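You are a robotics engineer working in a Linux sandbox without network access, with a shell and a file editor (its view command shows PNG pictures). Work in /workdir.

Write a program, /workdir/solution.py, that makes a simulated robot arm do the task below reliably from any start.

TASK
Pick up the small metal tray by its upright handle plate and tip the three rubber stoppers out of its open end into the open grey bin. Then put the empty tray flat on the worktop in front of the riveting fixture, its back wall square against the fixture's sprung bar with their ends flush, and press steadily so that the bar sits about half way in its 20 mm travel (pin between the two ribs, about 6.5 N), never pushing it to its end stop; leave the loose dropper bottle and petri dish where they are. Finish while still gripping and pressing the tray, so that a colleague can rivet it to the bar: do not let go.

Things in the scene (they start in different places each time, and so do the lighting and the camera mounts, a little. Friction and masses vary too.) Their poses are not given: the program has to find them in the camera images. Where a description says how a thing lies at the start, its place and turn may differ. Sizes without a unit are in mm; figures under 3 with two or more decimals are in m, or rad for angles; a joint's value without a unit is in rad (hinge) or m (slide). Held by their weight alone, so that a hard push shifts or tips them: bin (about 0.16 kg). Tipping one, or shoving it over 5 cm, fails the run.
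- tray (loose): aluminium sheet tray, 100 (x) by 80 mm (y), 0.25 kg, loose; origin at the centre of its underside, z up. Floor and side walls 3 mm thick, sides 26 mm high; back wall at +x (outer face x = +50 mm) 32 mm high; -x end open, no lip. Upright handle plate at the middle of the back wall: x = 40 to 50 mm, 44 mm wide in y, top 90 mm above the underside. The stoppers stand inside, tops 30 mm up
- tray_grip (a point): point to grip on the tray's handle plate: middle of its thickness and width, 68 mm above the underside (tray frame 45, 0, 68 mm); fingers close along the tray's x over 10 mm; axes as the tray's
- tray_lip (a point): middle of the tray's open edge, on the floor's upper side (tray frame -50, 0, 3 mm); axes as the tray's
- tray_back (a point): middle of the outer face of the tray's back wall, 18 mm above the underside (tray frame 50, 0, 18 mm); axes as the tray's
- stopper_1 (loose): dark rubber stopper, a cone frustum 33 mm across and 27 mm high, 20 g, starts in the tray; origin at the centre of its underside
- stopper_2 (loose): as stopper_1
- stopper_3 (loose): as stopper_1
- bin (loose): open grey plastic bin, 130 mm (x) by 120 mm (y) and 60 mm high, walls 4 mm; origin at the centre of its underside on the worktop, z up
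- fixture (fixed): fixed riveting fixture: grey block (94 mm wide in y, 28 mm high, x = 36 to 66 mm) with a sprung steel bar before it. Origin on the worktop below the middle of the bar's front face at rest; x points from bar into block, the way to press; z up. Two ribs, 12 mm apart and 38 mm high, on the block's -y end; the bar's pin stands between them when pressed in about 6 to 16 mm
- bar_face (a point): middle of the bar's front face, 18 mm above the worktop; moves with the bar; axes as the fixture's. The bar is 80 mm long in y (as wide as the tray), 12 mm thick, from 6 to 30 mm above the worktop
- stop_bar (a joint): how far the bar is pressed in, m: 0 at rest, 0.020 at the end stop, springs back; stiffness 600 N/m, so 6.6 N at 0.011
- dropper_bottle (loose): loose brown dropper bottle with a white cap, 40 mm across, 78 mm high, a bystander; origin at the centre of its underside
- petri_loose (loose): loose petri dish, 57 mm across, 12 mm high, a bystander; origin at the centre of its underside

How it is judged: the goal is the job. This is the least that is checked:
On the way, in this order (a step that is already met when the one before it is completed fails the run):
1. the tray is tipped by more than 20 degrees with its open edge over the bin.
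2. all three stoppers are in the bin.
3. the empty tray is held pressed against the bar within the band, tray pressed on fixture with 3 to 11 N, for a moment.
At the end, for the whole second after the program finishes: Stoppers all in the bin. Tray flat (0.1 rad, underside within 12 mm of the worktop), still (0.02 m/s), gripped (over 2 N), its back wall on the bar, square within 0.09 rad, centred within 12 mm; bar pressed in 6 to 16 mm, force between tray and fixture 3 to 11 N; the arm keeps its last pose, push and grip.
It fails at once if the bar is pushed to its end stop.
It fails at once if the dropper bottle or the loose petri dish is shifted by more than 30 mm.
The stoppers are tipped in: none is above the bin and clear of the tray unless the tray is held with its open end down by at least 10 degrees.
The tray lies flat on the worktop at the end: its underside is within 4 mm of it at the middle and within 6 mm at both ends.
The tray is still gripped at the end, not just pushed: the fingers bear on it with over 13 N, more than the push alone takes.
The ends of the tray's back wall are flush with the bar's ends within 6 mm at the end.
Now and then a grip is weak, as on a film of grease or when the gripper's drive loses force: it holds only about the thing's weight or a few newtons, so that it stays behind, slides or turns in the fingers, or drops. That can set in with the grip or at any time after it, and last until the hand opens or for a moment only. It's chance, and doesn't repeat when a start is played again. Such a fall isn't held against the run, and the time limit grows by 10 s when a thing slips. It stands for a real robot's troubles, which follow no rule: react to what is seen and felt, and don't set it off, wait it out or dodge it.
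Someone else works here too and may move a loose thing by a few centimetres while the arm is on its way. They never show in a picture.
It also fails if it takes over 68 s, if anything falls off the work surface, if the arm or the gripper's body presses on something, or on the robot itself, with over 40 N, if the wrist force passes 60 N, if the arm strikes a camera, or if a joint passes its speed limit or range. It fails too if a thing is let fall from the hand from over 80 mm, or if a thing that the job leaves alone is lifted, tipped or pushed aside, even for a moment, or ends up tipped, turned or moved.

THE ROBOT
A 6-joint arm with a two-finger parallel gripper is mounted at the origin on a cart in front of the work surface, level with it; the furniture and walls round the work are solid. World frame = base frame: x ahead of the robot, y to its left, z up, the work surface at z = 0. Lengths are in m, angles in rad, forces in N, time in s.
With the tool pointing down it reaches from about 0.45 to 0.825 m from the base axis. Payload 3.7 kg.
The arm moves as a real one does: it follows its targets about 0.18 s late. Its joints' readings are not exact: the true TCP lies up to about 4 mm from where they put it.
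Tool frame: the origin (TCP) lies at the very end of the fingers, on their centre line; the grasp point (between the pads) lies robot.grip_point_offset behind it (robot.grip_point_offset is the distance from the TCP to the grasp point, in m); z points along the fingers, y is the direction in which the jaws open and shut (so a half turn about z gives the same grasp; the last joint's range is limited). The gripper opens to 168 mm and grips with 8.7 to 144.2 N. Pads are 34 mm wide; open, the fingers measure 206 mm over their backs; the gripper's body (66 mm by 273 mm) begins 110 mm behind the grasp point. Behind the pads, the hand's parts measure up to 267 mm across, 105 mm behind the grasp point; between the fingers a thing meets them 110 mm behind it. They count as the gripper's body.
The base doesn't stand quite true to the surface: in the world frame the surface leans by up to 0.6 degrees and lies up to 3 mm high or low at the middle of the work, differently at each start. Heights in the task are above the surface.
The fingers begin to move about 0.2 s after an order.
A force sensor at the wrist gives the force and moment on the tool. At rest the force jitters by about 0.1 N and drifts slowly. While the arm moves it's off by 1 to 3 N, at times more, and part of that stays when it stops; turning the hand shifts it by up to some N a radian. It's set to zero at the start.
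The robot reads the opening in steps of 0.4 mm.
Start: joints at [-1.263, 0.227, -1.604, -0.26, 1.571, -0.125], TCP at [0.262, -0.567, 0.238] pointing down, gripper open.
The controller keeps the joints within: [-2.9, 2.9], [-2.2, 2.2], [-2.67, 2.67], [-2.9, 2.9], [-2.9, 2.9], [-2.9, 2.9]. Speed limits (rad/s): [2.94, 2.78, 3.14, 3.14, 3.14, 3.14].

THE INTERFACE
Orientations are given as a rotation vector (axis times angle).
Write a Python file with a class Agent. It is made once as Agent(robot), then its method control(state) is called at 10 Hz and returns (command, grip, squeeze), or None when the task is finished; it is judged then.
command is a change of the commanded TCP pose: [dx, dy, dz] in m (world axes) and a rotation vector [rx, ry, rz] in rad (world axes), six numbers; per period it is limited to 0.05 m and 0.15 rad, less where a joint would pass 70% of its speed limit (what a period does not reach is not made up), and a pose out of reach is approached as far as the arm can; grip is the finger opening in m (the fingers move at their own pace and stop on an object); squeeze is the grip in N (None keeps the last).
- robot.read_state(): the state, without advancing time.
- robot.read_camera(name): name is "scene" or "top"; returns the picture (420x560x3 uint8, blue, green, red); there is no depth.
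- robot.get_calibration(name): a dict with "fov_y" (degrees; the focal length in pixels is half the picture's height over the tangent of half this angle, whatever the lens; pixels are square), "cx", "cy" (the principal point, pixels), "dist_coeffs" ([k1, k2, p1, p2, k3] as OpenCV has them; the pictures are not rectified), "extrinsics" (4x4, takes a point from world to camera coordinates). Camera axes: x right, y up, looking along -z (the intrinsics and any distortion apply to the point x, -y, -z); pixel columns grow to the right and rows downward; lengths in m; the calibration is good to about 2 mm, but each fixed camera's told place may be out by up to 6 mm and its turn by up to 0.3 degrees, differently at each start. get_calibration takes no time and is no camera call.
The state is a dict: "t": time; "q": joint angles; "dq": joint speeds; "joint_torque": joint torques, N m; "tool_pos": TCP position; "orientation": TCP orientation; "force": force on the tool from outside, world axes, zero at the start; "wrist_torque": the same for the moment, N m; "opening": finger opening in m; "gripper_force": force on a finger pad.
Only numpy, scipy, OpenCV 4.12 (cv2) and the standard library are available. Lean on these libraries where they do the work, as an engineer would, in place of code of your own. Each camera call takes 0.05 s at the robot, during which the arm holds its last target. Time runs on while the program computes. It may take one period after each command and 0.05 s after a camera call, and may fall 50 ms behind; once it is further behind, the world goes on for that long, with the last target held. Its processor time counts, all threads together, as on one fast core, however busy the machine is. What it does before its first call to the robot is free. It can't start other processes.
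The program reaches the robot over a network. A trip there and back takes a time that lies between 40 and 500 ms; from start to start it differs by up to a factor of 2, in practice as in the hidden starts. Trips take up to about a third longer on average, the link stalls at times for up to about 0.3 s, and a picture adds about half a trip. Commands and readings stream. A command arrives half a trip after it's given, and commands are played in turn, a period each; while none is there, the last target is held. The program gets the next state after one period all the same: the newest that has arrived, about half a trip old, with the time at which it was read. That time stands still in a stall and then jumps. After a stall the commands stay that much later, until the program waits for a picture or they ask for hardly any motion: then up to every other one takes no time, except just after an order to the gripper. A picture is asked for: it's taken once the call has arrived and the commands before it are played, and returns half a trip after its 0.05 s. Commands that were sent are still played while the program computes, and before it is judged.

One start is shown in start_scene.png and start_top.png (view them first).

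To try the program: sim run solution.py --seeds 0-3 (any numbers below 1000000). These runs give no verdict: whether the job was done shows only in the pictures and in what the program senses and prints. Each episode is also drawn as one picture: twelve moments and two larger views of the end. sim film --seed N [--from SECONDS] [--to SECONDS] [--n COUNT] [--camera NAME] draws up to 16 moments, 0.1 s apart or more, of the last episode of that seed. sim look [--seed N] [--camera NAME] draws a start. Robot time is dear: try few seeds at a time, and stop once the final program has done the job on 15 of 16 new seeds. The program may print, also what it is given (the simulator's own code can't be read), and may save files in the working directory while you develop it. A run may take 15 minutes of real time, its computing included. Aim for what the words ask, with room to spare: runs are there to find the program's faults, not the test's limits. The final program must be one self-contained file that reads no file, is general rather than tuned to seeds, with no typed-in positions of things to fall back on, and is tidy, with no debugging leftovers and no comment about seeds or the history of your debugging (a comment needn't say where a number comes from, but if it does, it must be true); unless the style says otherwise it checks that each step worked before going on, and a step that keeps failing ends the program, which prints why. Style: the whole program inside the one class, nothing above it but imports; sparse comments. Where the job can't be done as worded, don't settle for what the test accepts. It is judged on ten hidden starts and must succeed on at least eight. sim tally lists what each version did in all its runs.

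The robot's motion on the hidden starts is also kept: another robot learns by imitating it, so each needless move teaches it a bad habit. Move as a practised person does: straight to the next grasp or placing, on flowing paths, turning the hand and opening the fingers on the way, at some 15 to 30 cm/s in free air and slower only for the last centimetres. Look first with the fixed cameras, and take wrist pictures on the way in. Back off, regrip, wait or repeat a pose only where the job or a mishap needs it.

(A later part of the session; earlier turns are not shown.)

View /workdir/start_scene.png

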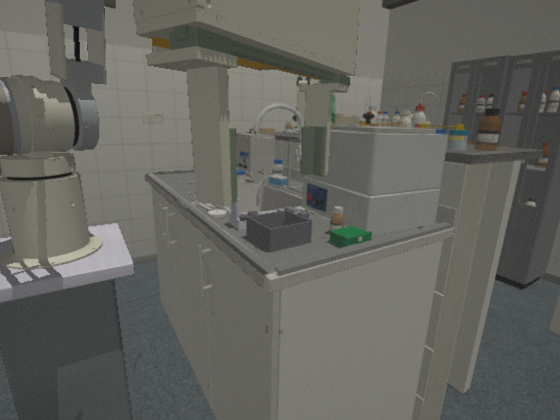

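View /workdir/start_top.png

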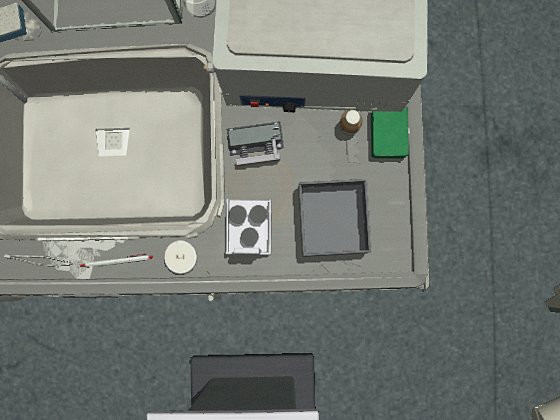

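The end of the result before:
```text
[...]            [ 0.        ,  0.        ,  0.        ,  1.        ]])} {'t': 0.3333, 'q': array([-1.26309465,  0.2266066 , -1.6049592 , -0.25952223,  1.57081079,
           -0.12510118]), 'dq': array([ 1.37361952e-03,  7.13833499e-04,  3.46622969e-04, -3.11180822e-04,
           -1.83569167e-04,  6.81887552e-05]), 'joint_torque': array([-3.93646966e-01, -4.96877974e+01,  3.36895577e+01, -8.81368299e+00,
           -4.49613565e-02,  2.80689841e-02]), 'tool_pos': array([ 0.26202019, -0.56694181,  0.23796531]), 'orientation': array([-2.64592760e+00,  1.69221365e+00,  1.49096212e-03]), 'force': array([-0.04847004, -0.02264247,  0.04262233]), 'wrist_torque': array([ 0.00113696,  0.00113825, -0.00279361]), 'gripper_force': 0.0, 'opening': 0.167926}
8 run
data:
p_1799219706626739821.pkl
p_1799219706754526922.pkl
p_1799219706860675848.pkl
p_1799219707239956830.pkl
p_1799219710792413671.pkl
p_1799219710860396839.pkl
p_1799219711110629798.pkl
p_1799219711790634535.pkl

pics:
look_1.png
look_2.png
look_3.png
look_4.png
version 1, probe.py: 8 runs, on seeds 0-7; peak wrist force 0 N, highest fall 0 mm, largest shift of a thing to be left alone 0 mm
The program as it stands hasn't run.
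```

```bash
cd /workdir; cat > util.py <<'E'
import numpy as np, cv2, pickle, glob
def load(pat='data/p_*.pkl'): return [pickle.load(open(f,'rb')) for f in sorted(glob.glob(pat))]
def proj(cal,P):
    E=cal['extrinsics'];f=210/np.tan(np.radians(cal['fov_y'])/2)
    c=(P@E[:3,:3].T+E[:3,3])*[1,-1,-1]
    x=c[...,:2]/c[...,2:];r=(x**2).sum(-1,keepdims=True)
    return x*(1+cal['dist_coeffs'][0]*r)*f+[cal['cx'],cal['cy']]
def ortho(img,cal,z,x0=.40,x1=.85,y0=-.38,y1=.12,res=.001):
    X,Y=np.meshgrid(np.arange(x1,x0,-res),np.arange(y1,y0,-res),indexing='ij')
    uv=proj(cal,np.stack([X,Y,X*0+z],-1)).astype('f4')
    return cv2.remap(img,uv[...,0],uv[...,1],cv2.INTER_CUBIC)
E
python -c "
from util import *
D=load()
for d in D:
  for n in('top','scene'):
    E=d[n+'_cal']['extrinsics'];print(n,-E[:3,:3].T@E[:3,3],end=' ')
  print()
im=[ortho(d['top'],d['top_cal'],0.02) for d in D]
for i in im:
  for k in range(0,500,100): cv2.line(i,(k+20,0),(k+20,8),(0,0,255)); cv2.line(i,(0,k+50),(8,k+50),(0,0,255))
cv2.imwrite('/tmp/a.png',np.vstack([np.hstack(im[:4]),np.hstack(im[4:])]))
im=[cv2.resize(d['scene'][150:300,170:420],None,fx=2,fy=2) for d in D]
cv2.imwrite('/tmp/b.png',np.vstack([np.hstack(im[:4]),np.hstack(im[4:])]))
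"
```

View /tmp/a.png

View /tmp/b.png

```text
top [ 0.44383562 -0.09380111  1.37592338] scene [ 0.09397045 -0.86220478  0.30919329] 
top [ 0.41624815 -0.11181773  1.4032043 ] scene [ 0.07004972 -0.88319066  0.30425651] 
top [ 0.43290905 -0.09155824  1.38244387] scene [ 0.07530804 -0.88244444  0.30092665] 
top [ 0.42009784 -0.10652773  1.3954514 ] scene [ 0.07706894 -0.8702736   0.30617548] 
top [ 0.40931667 -0.10820497  1.40094906] scene [ 0.08221276 -0.85567408  0.29652021] 
top [ 0.44270254 -0.09392497  1.37537347] scene [ 0.08858429 -0.85798668  0.33382477] 
top [ 0.42684599 -0.11732938  1.4059439 ] scene [ 0.09534517 -0.85346008  0.3321553 ] 
top [ 0.4273346  -0.09677365  1.37286931] scene [ 0.05993534 -0.8764966   0.29233193]
```

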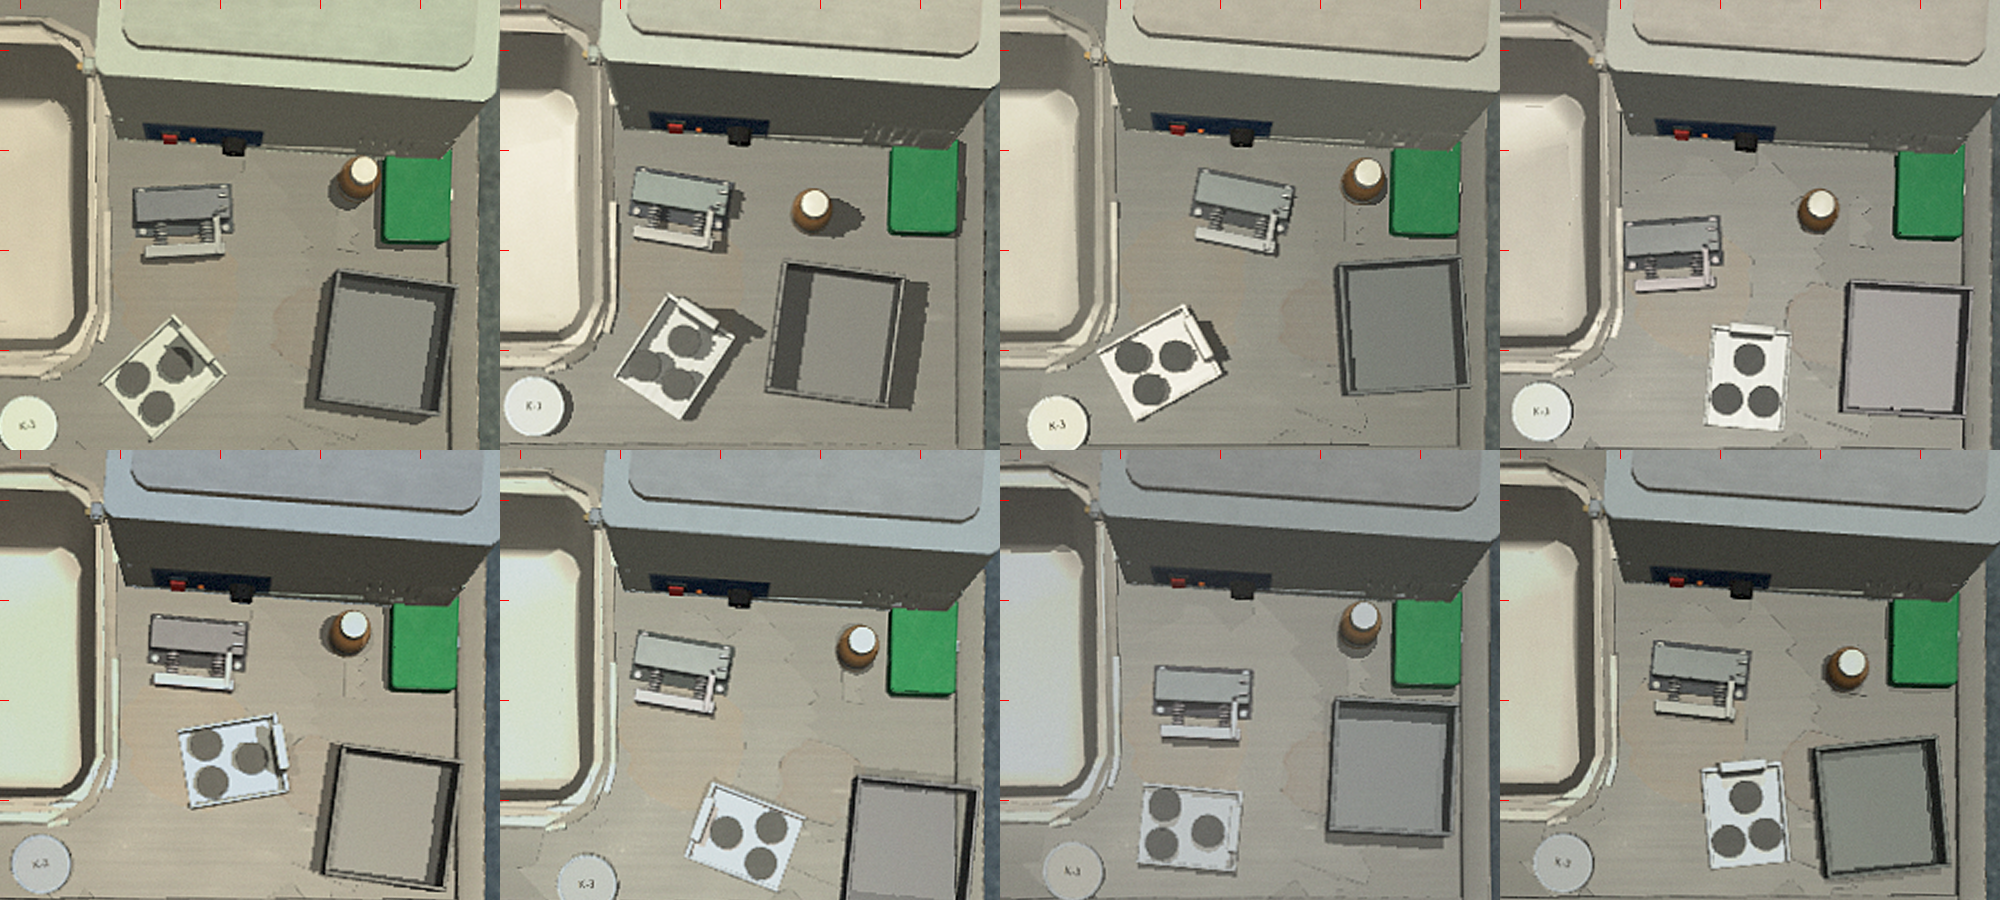

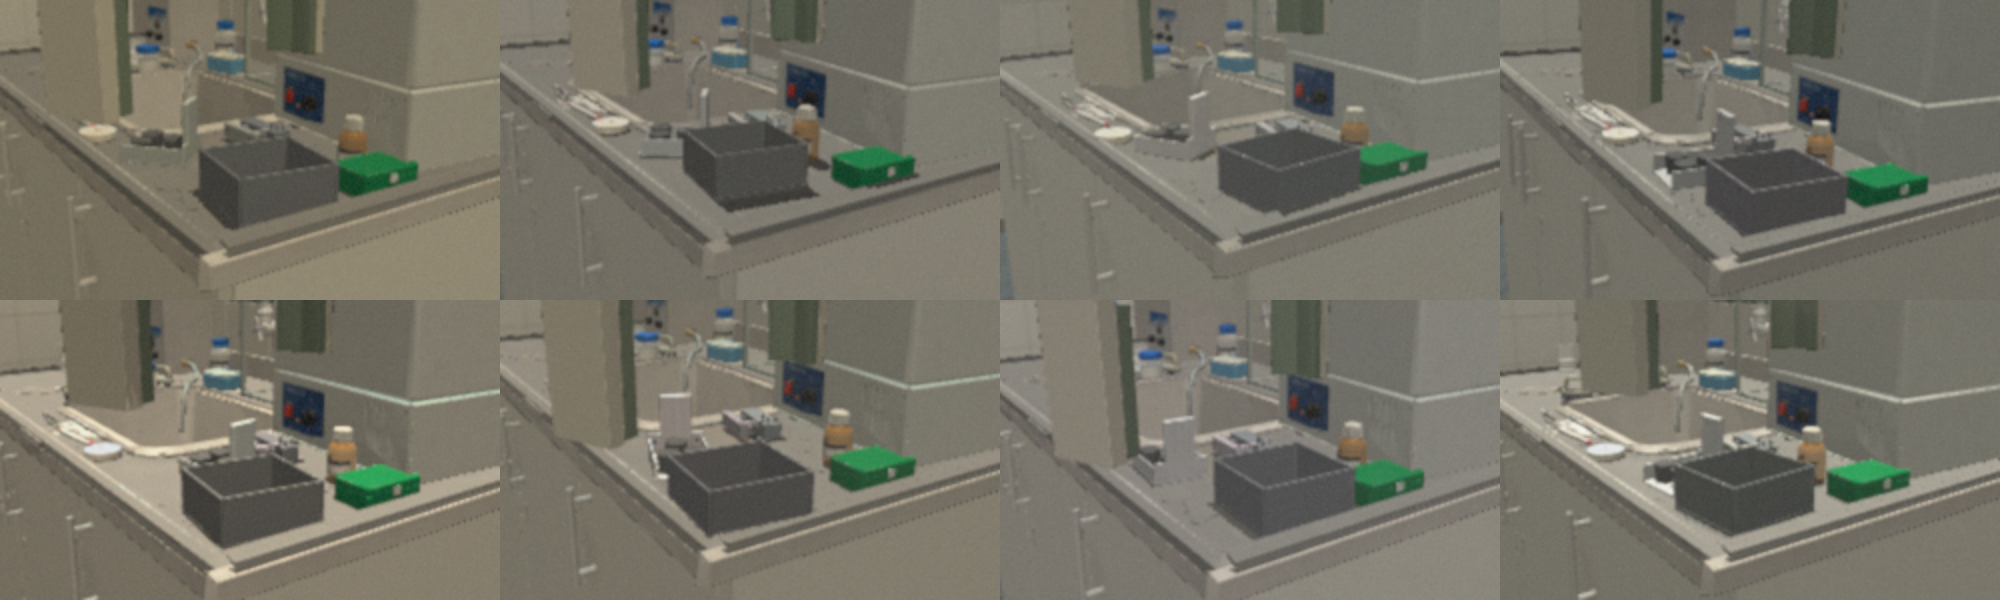

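```bash
cd /workdir; python -c "
from util import *
D=load()
d=D[4]
cv2.imwrite('/tmp/a.png',cv2.resize(d['scene'][0:280,120:480],None,fx=4,fy=4,interpolation=cv2.INTER_CUBIC))
cv2.imwrite('/tmp/b.png',cv2.resize(d['top'][0:320,100:460],None,fx=4,fy=4,interpolation=cv2.INTER_CUBIC))
"
```

View /tmp/a.png

View /tmp/b.png

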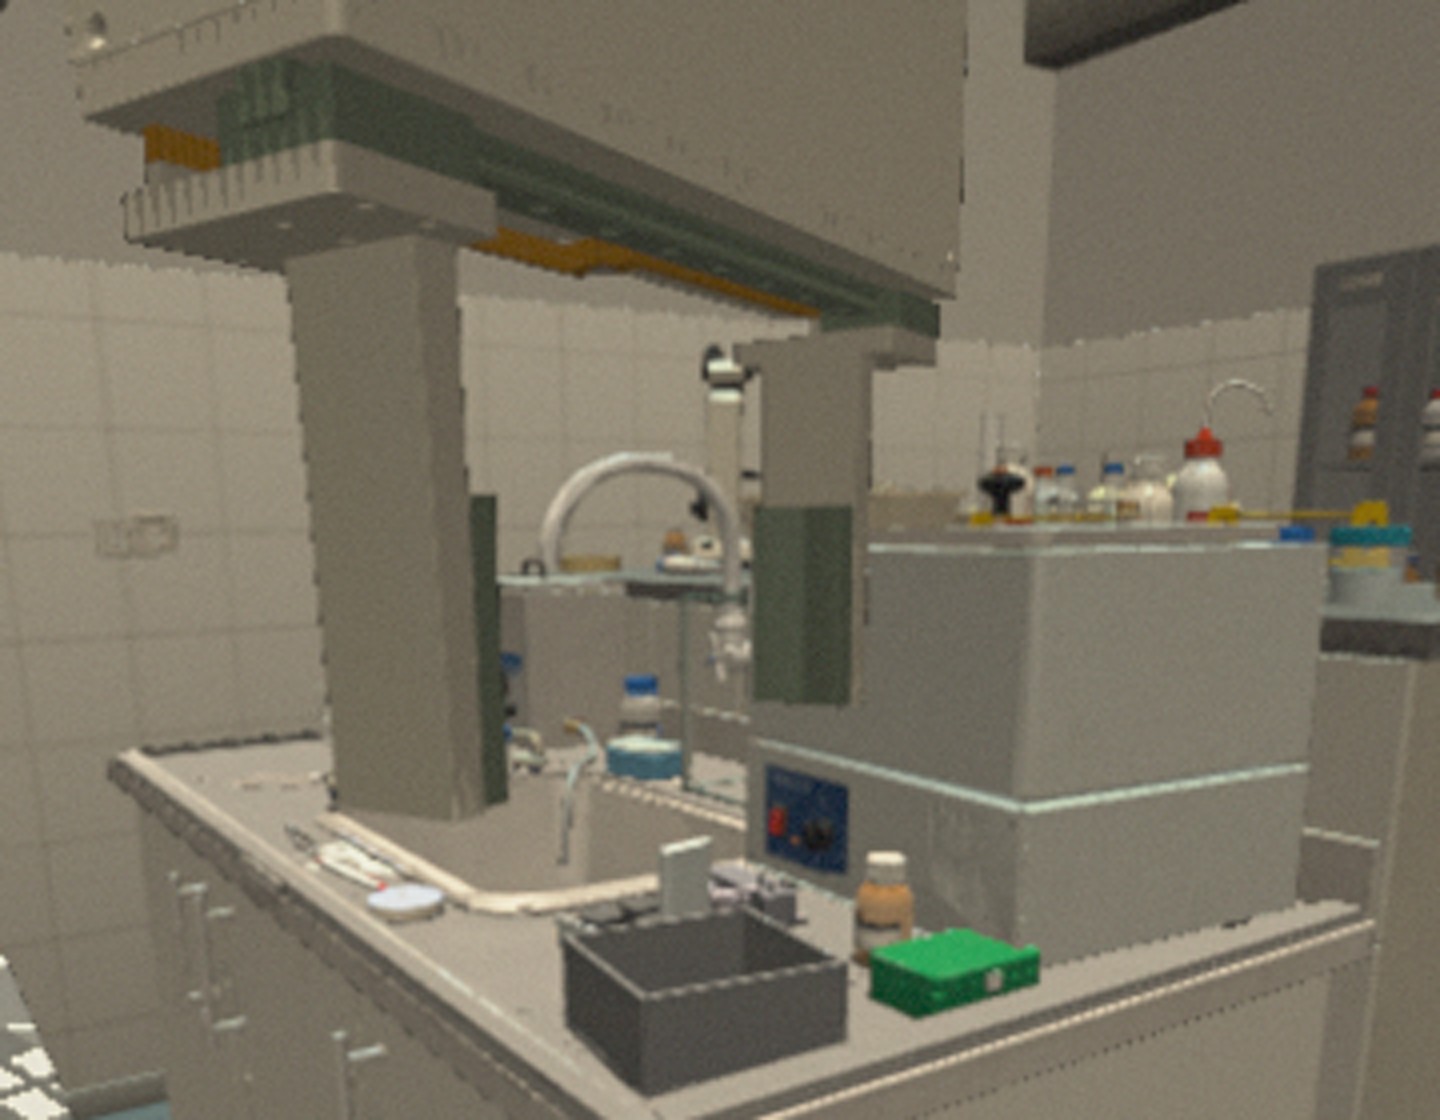

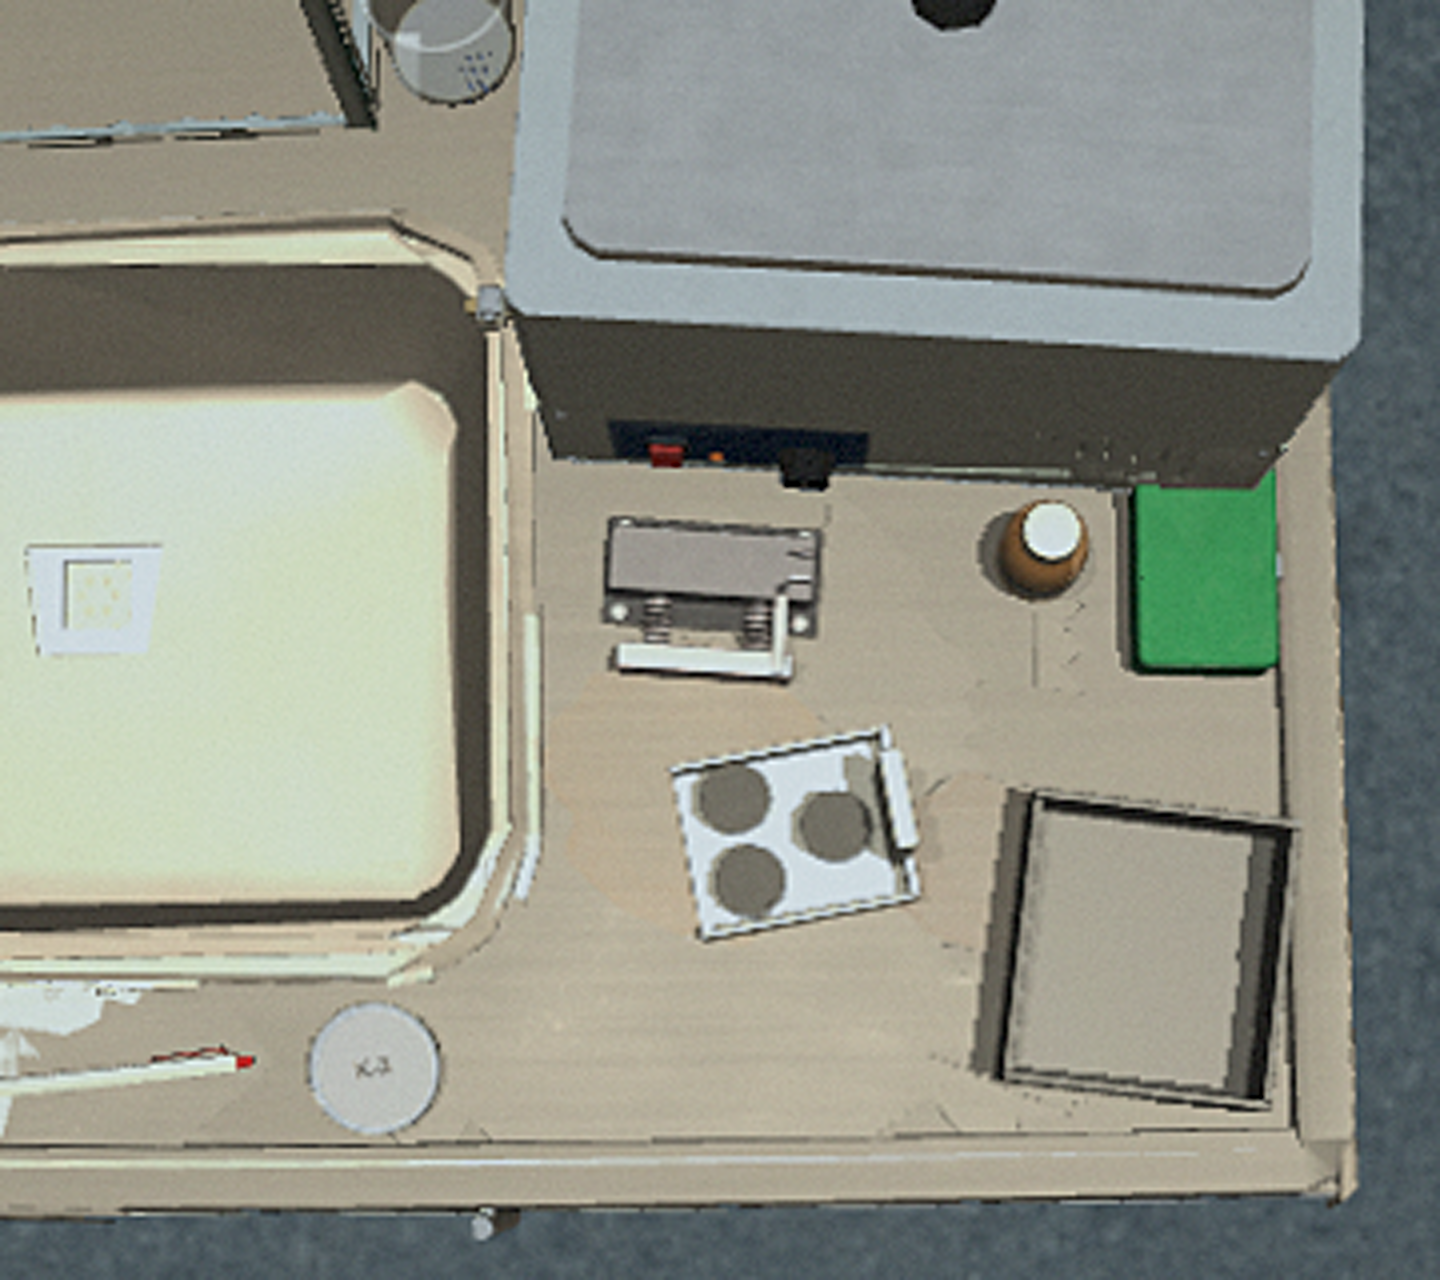

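```bash
cd /workdir; cat >> util.py <<'E'
def ray(cal,uv):
    E=cal['extrinsics'];f=210/np.tan(np.radians(cal['fov_y'])/2)
    K=np.array([[f,0,cal['cx']],[0,f,cal['cy']],[0,0,1]])
    x=cv2.undistortPoints(np.array([[uv]],float),K,cal['dist_coeffs']).ravel()
    return -E[:3,:3].T@E[:3,3],E[:3,:3].T@np.array([x[0],-x[1],-1])
def tri(d,a,b):
    o1,d1=ray(d['top_cal'],a);o2,d2=ray(d['scene_cal'],b)
    s=np.linalg.lstsq(np.c_[d1,-d2],o2-o1,rcond=None)[0]
    return o1+s[0]*d1,o2+s[1]*d2
def onz(cal,uv,z):
    o,d=ray(cal,uv);return o+d*(z-o[2])/d[2]
E
python -c "
from util import *
np.set_printoptions(precision=3,suppress=True)
d=load()[4]
T=lambda u,v:(u/4+100-.375,v/4-.375);S=lambda u,v:(u/4+120-.375,v/4-.375)
print('top corner',tri(d,T(1345,360),S(1032,555)))
print('knob',tri(d,T(805,470),S(815,835)))
print('cap',tri(d,T(1052,530),S(886,856)))
print('handle',tri(d,T(898,800),S(685,842)))
for z in(0,.02,.1):print(onz(d['top_cal'],T(1262,487),z),onz(d['top_cal'],T(555,458),z))
print(onz(d['top_cal'],T(510,310),.27),onz(d['top_cal'],T(1345,360),.27))
print('bar',onz(d['top_cal'],T(700,673),.03))
print(onz(d['scene_cal'],S(750,865),0))
"
```

```text
top corner (array([ 0.69 , -0.324,  0.279]), array([ 0.691, -0.325,  0.279]))
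knob (array([ 0.696, -0.121,  0.066]), array([ 0.695, -0.12 ,  0.066]))
cap (array([ 0.665, -0.229,  0.076]), array([ 0.667, -0.23 ,  0.076]))
handle (array([ 0.546, -0.157,  0.089]), array([ 0.548, -0.159,  0.089]))
[ 0.699 -0.335  0.   ] [ 0.719 -0.005  0.   ]
[ 0.695 -0.332  0.02 ] [ 0.715 -0.006  0.02 ]
[ 0.678 -0.319  0.1  ] [ 0.697 -0.012  0.1  ]
[ 0.718 -0.008  0.27 ] [ 0.693 -0.326  0.27 ]
bar [ 0.612 -0.072  0.03 ]
[0.748 0.035 0.   ]
```

```bash
cd /workdir; python -c "
from util import *
D=load()
T=[(.473,-.045),(.495,-.055),(.487,-.042),(.473,-.128),(.54,-.113),(.463,-.125),(.472,-.07),(.485,-.125)]
F=[(.63,-.062),(.64,-.06),(.64,-.122),(.595,-.052),(.648,-.078),(.63,-.062),(.6,-.083),(.62,-.08)]
for L,z,n in((T,.026,'a'),(F,.03,'b')):
  im=[ortho(d['top'],d['top_cal'],z,x-.075,x+.075,y-.075,y+.075,.0003)[:500,:500] for d,(x,y) in zip(D,L)]
  cv2.imwrite('/tmp/%s.png'%n,np.vstack([np.hstack(im[:4]),np.hstack(im[4:])]))
"
```

View /tmp/a.png

View /tmp/b.png

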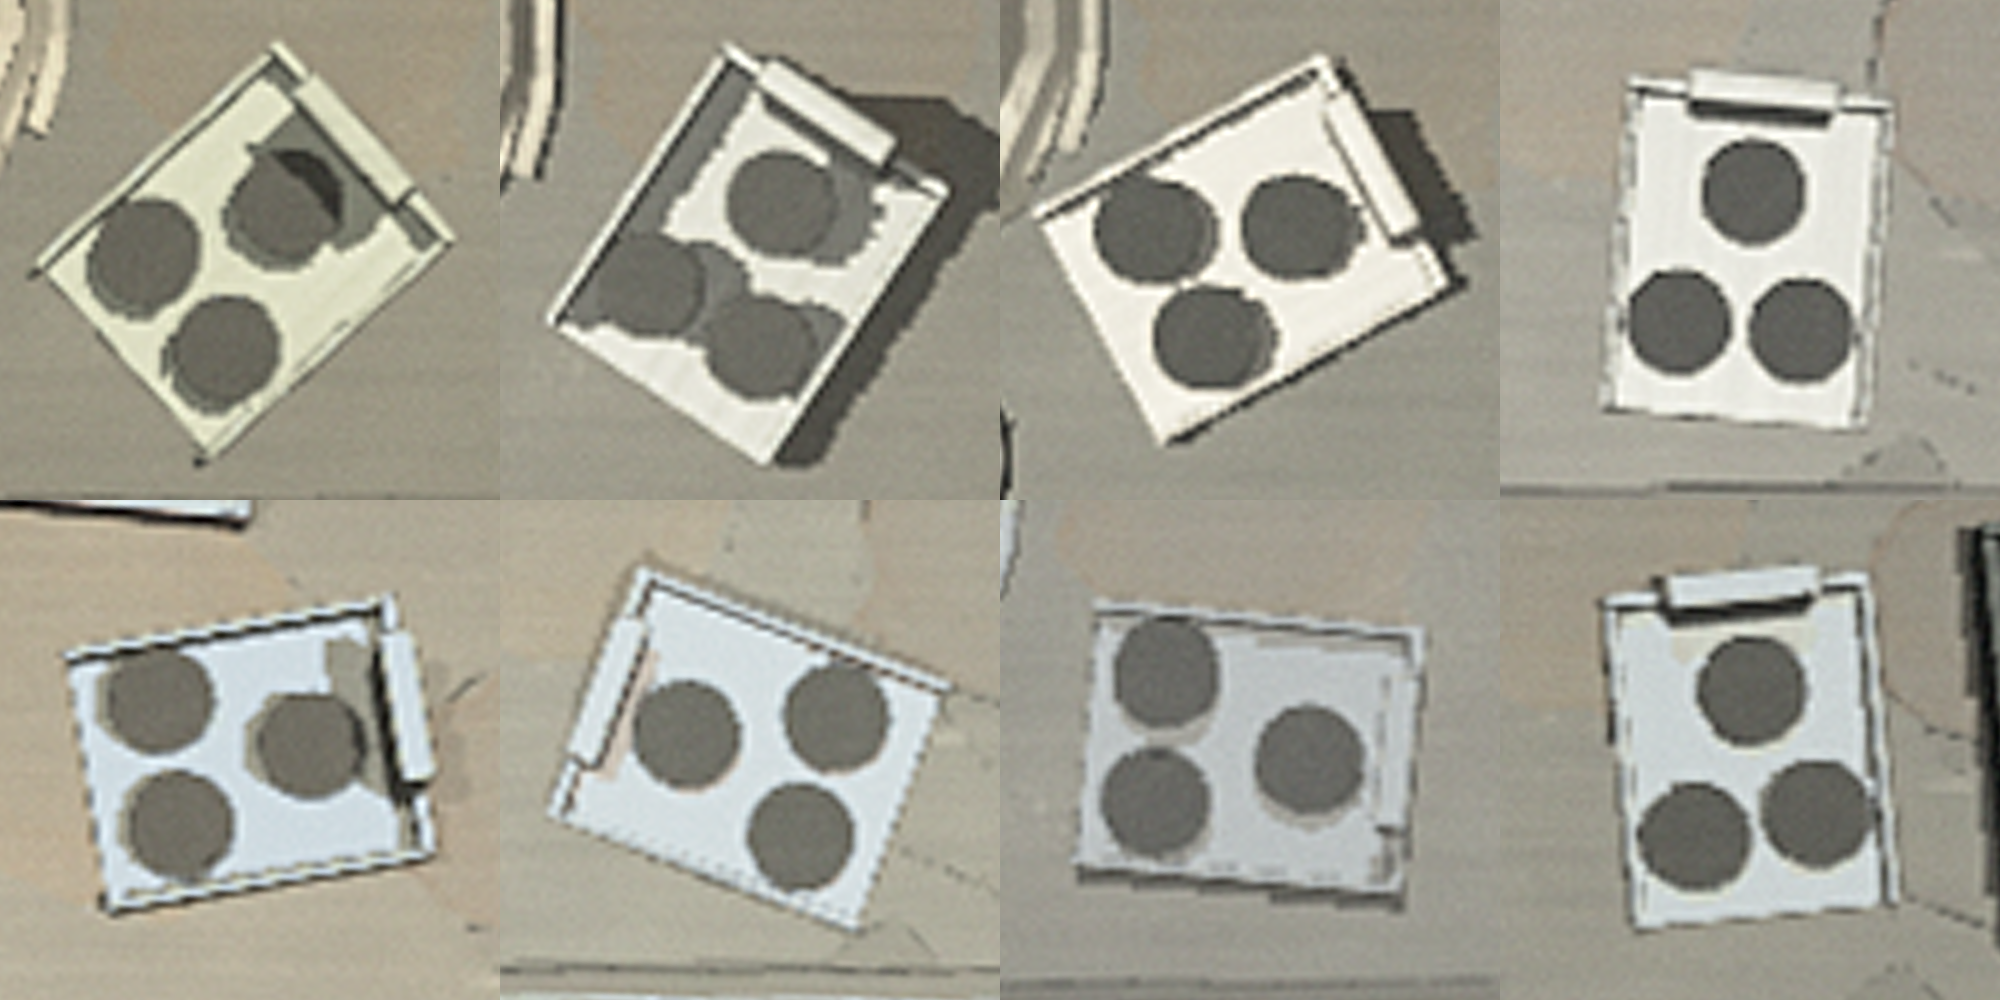

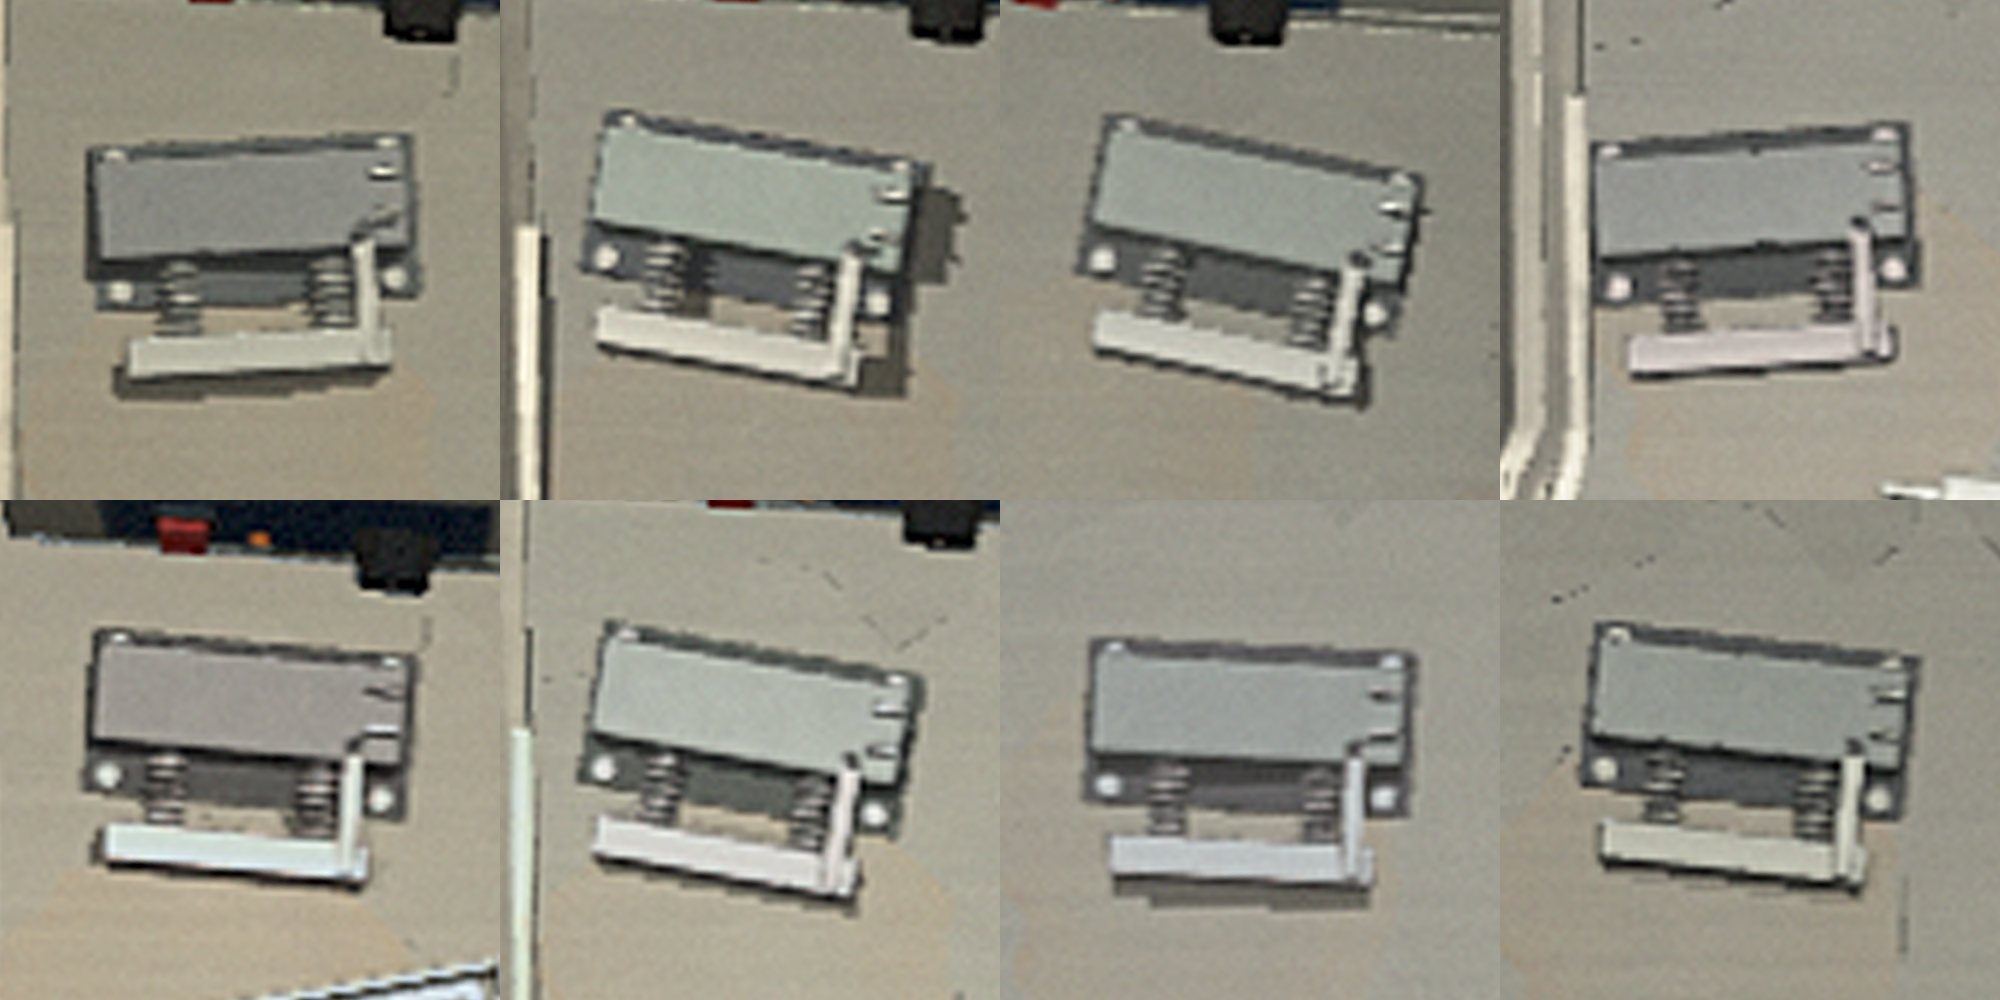

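```bash
cd /workdir; mkdir -p looks; time (for s in $(seq 100 159); do f=$(sim look --seed $s --camera top | awk '{print $2}'); mv $f looks/$s.png; done); python -c "
import cv2,numpy as np
im=[cv2.imread('looks/%d.png'%s)[80:310,180:440] for s in range(100,148)]
cv2.imwrite('/tmp/a.png',np.vstack([np.hstack(im[i:i+8]) for i in range(0,48,8)]))"
```

View /tmp/a.png

```text

real	2m18.900s
user	0m1.912s
sys	0m0.560s
```

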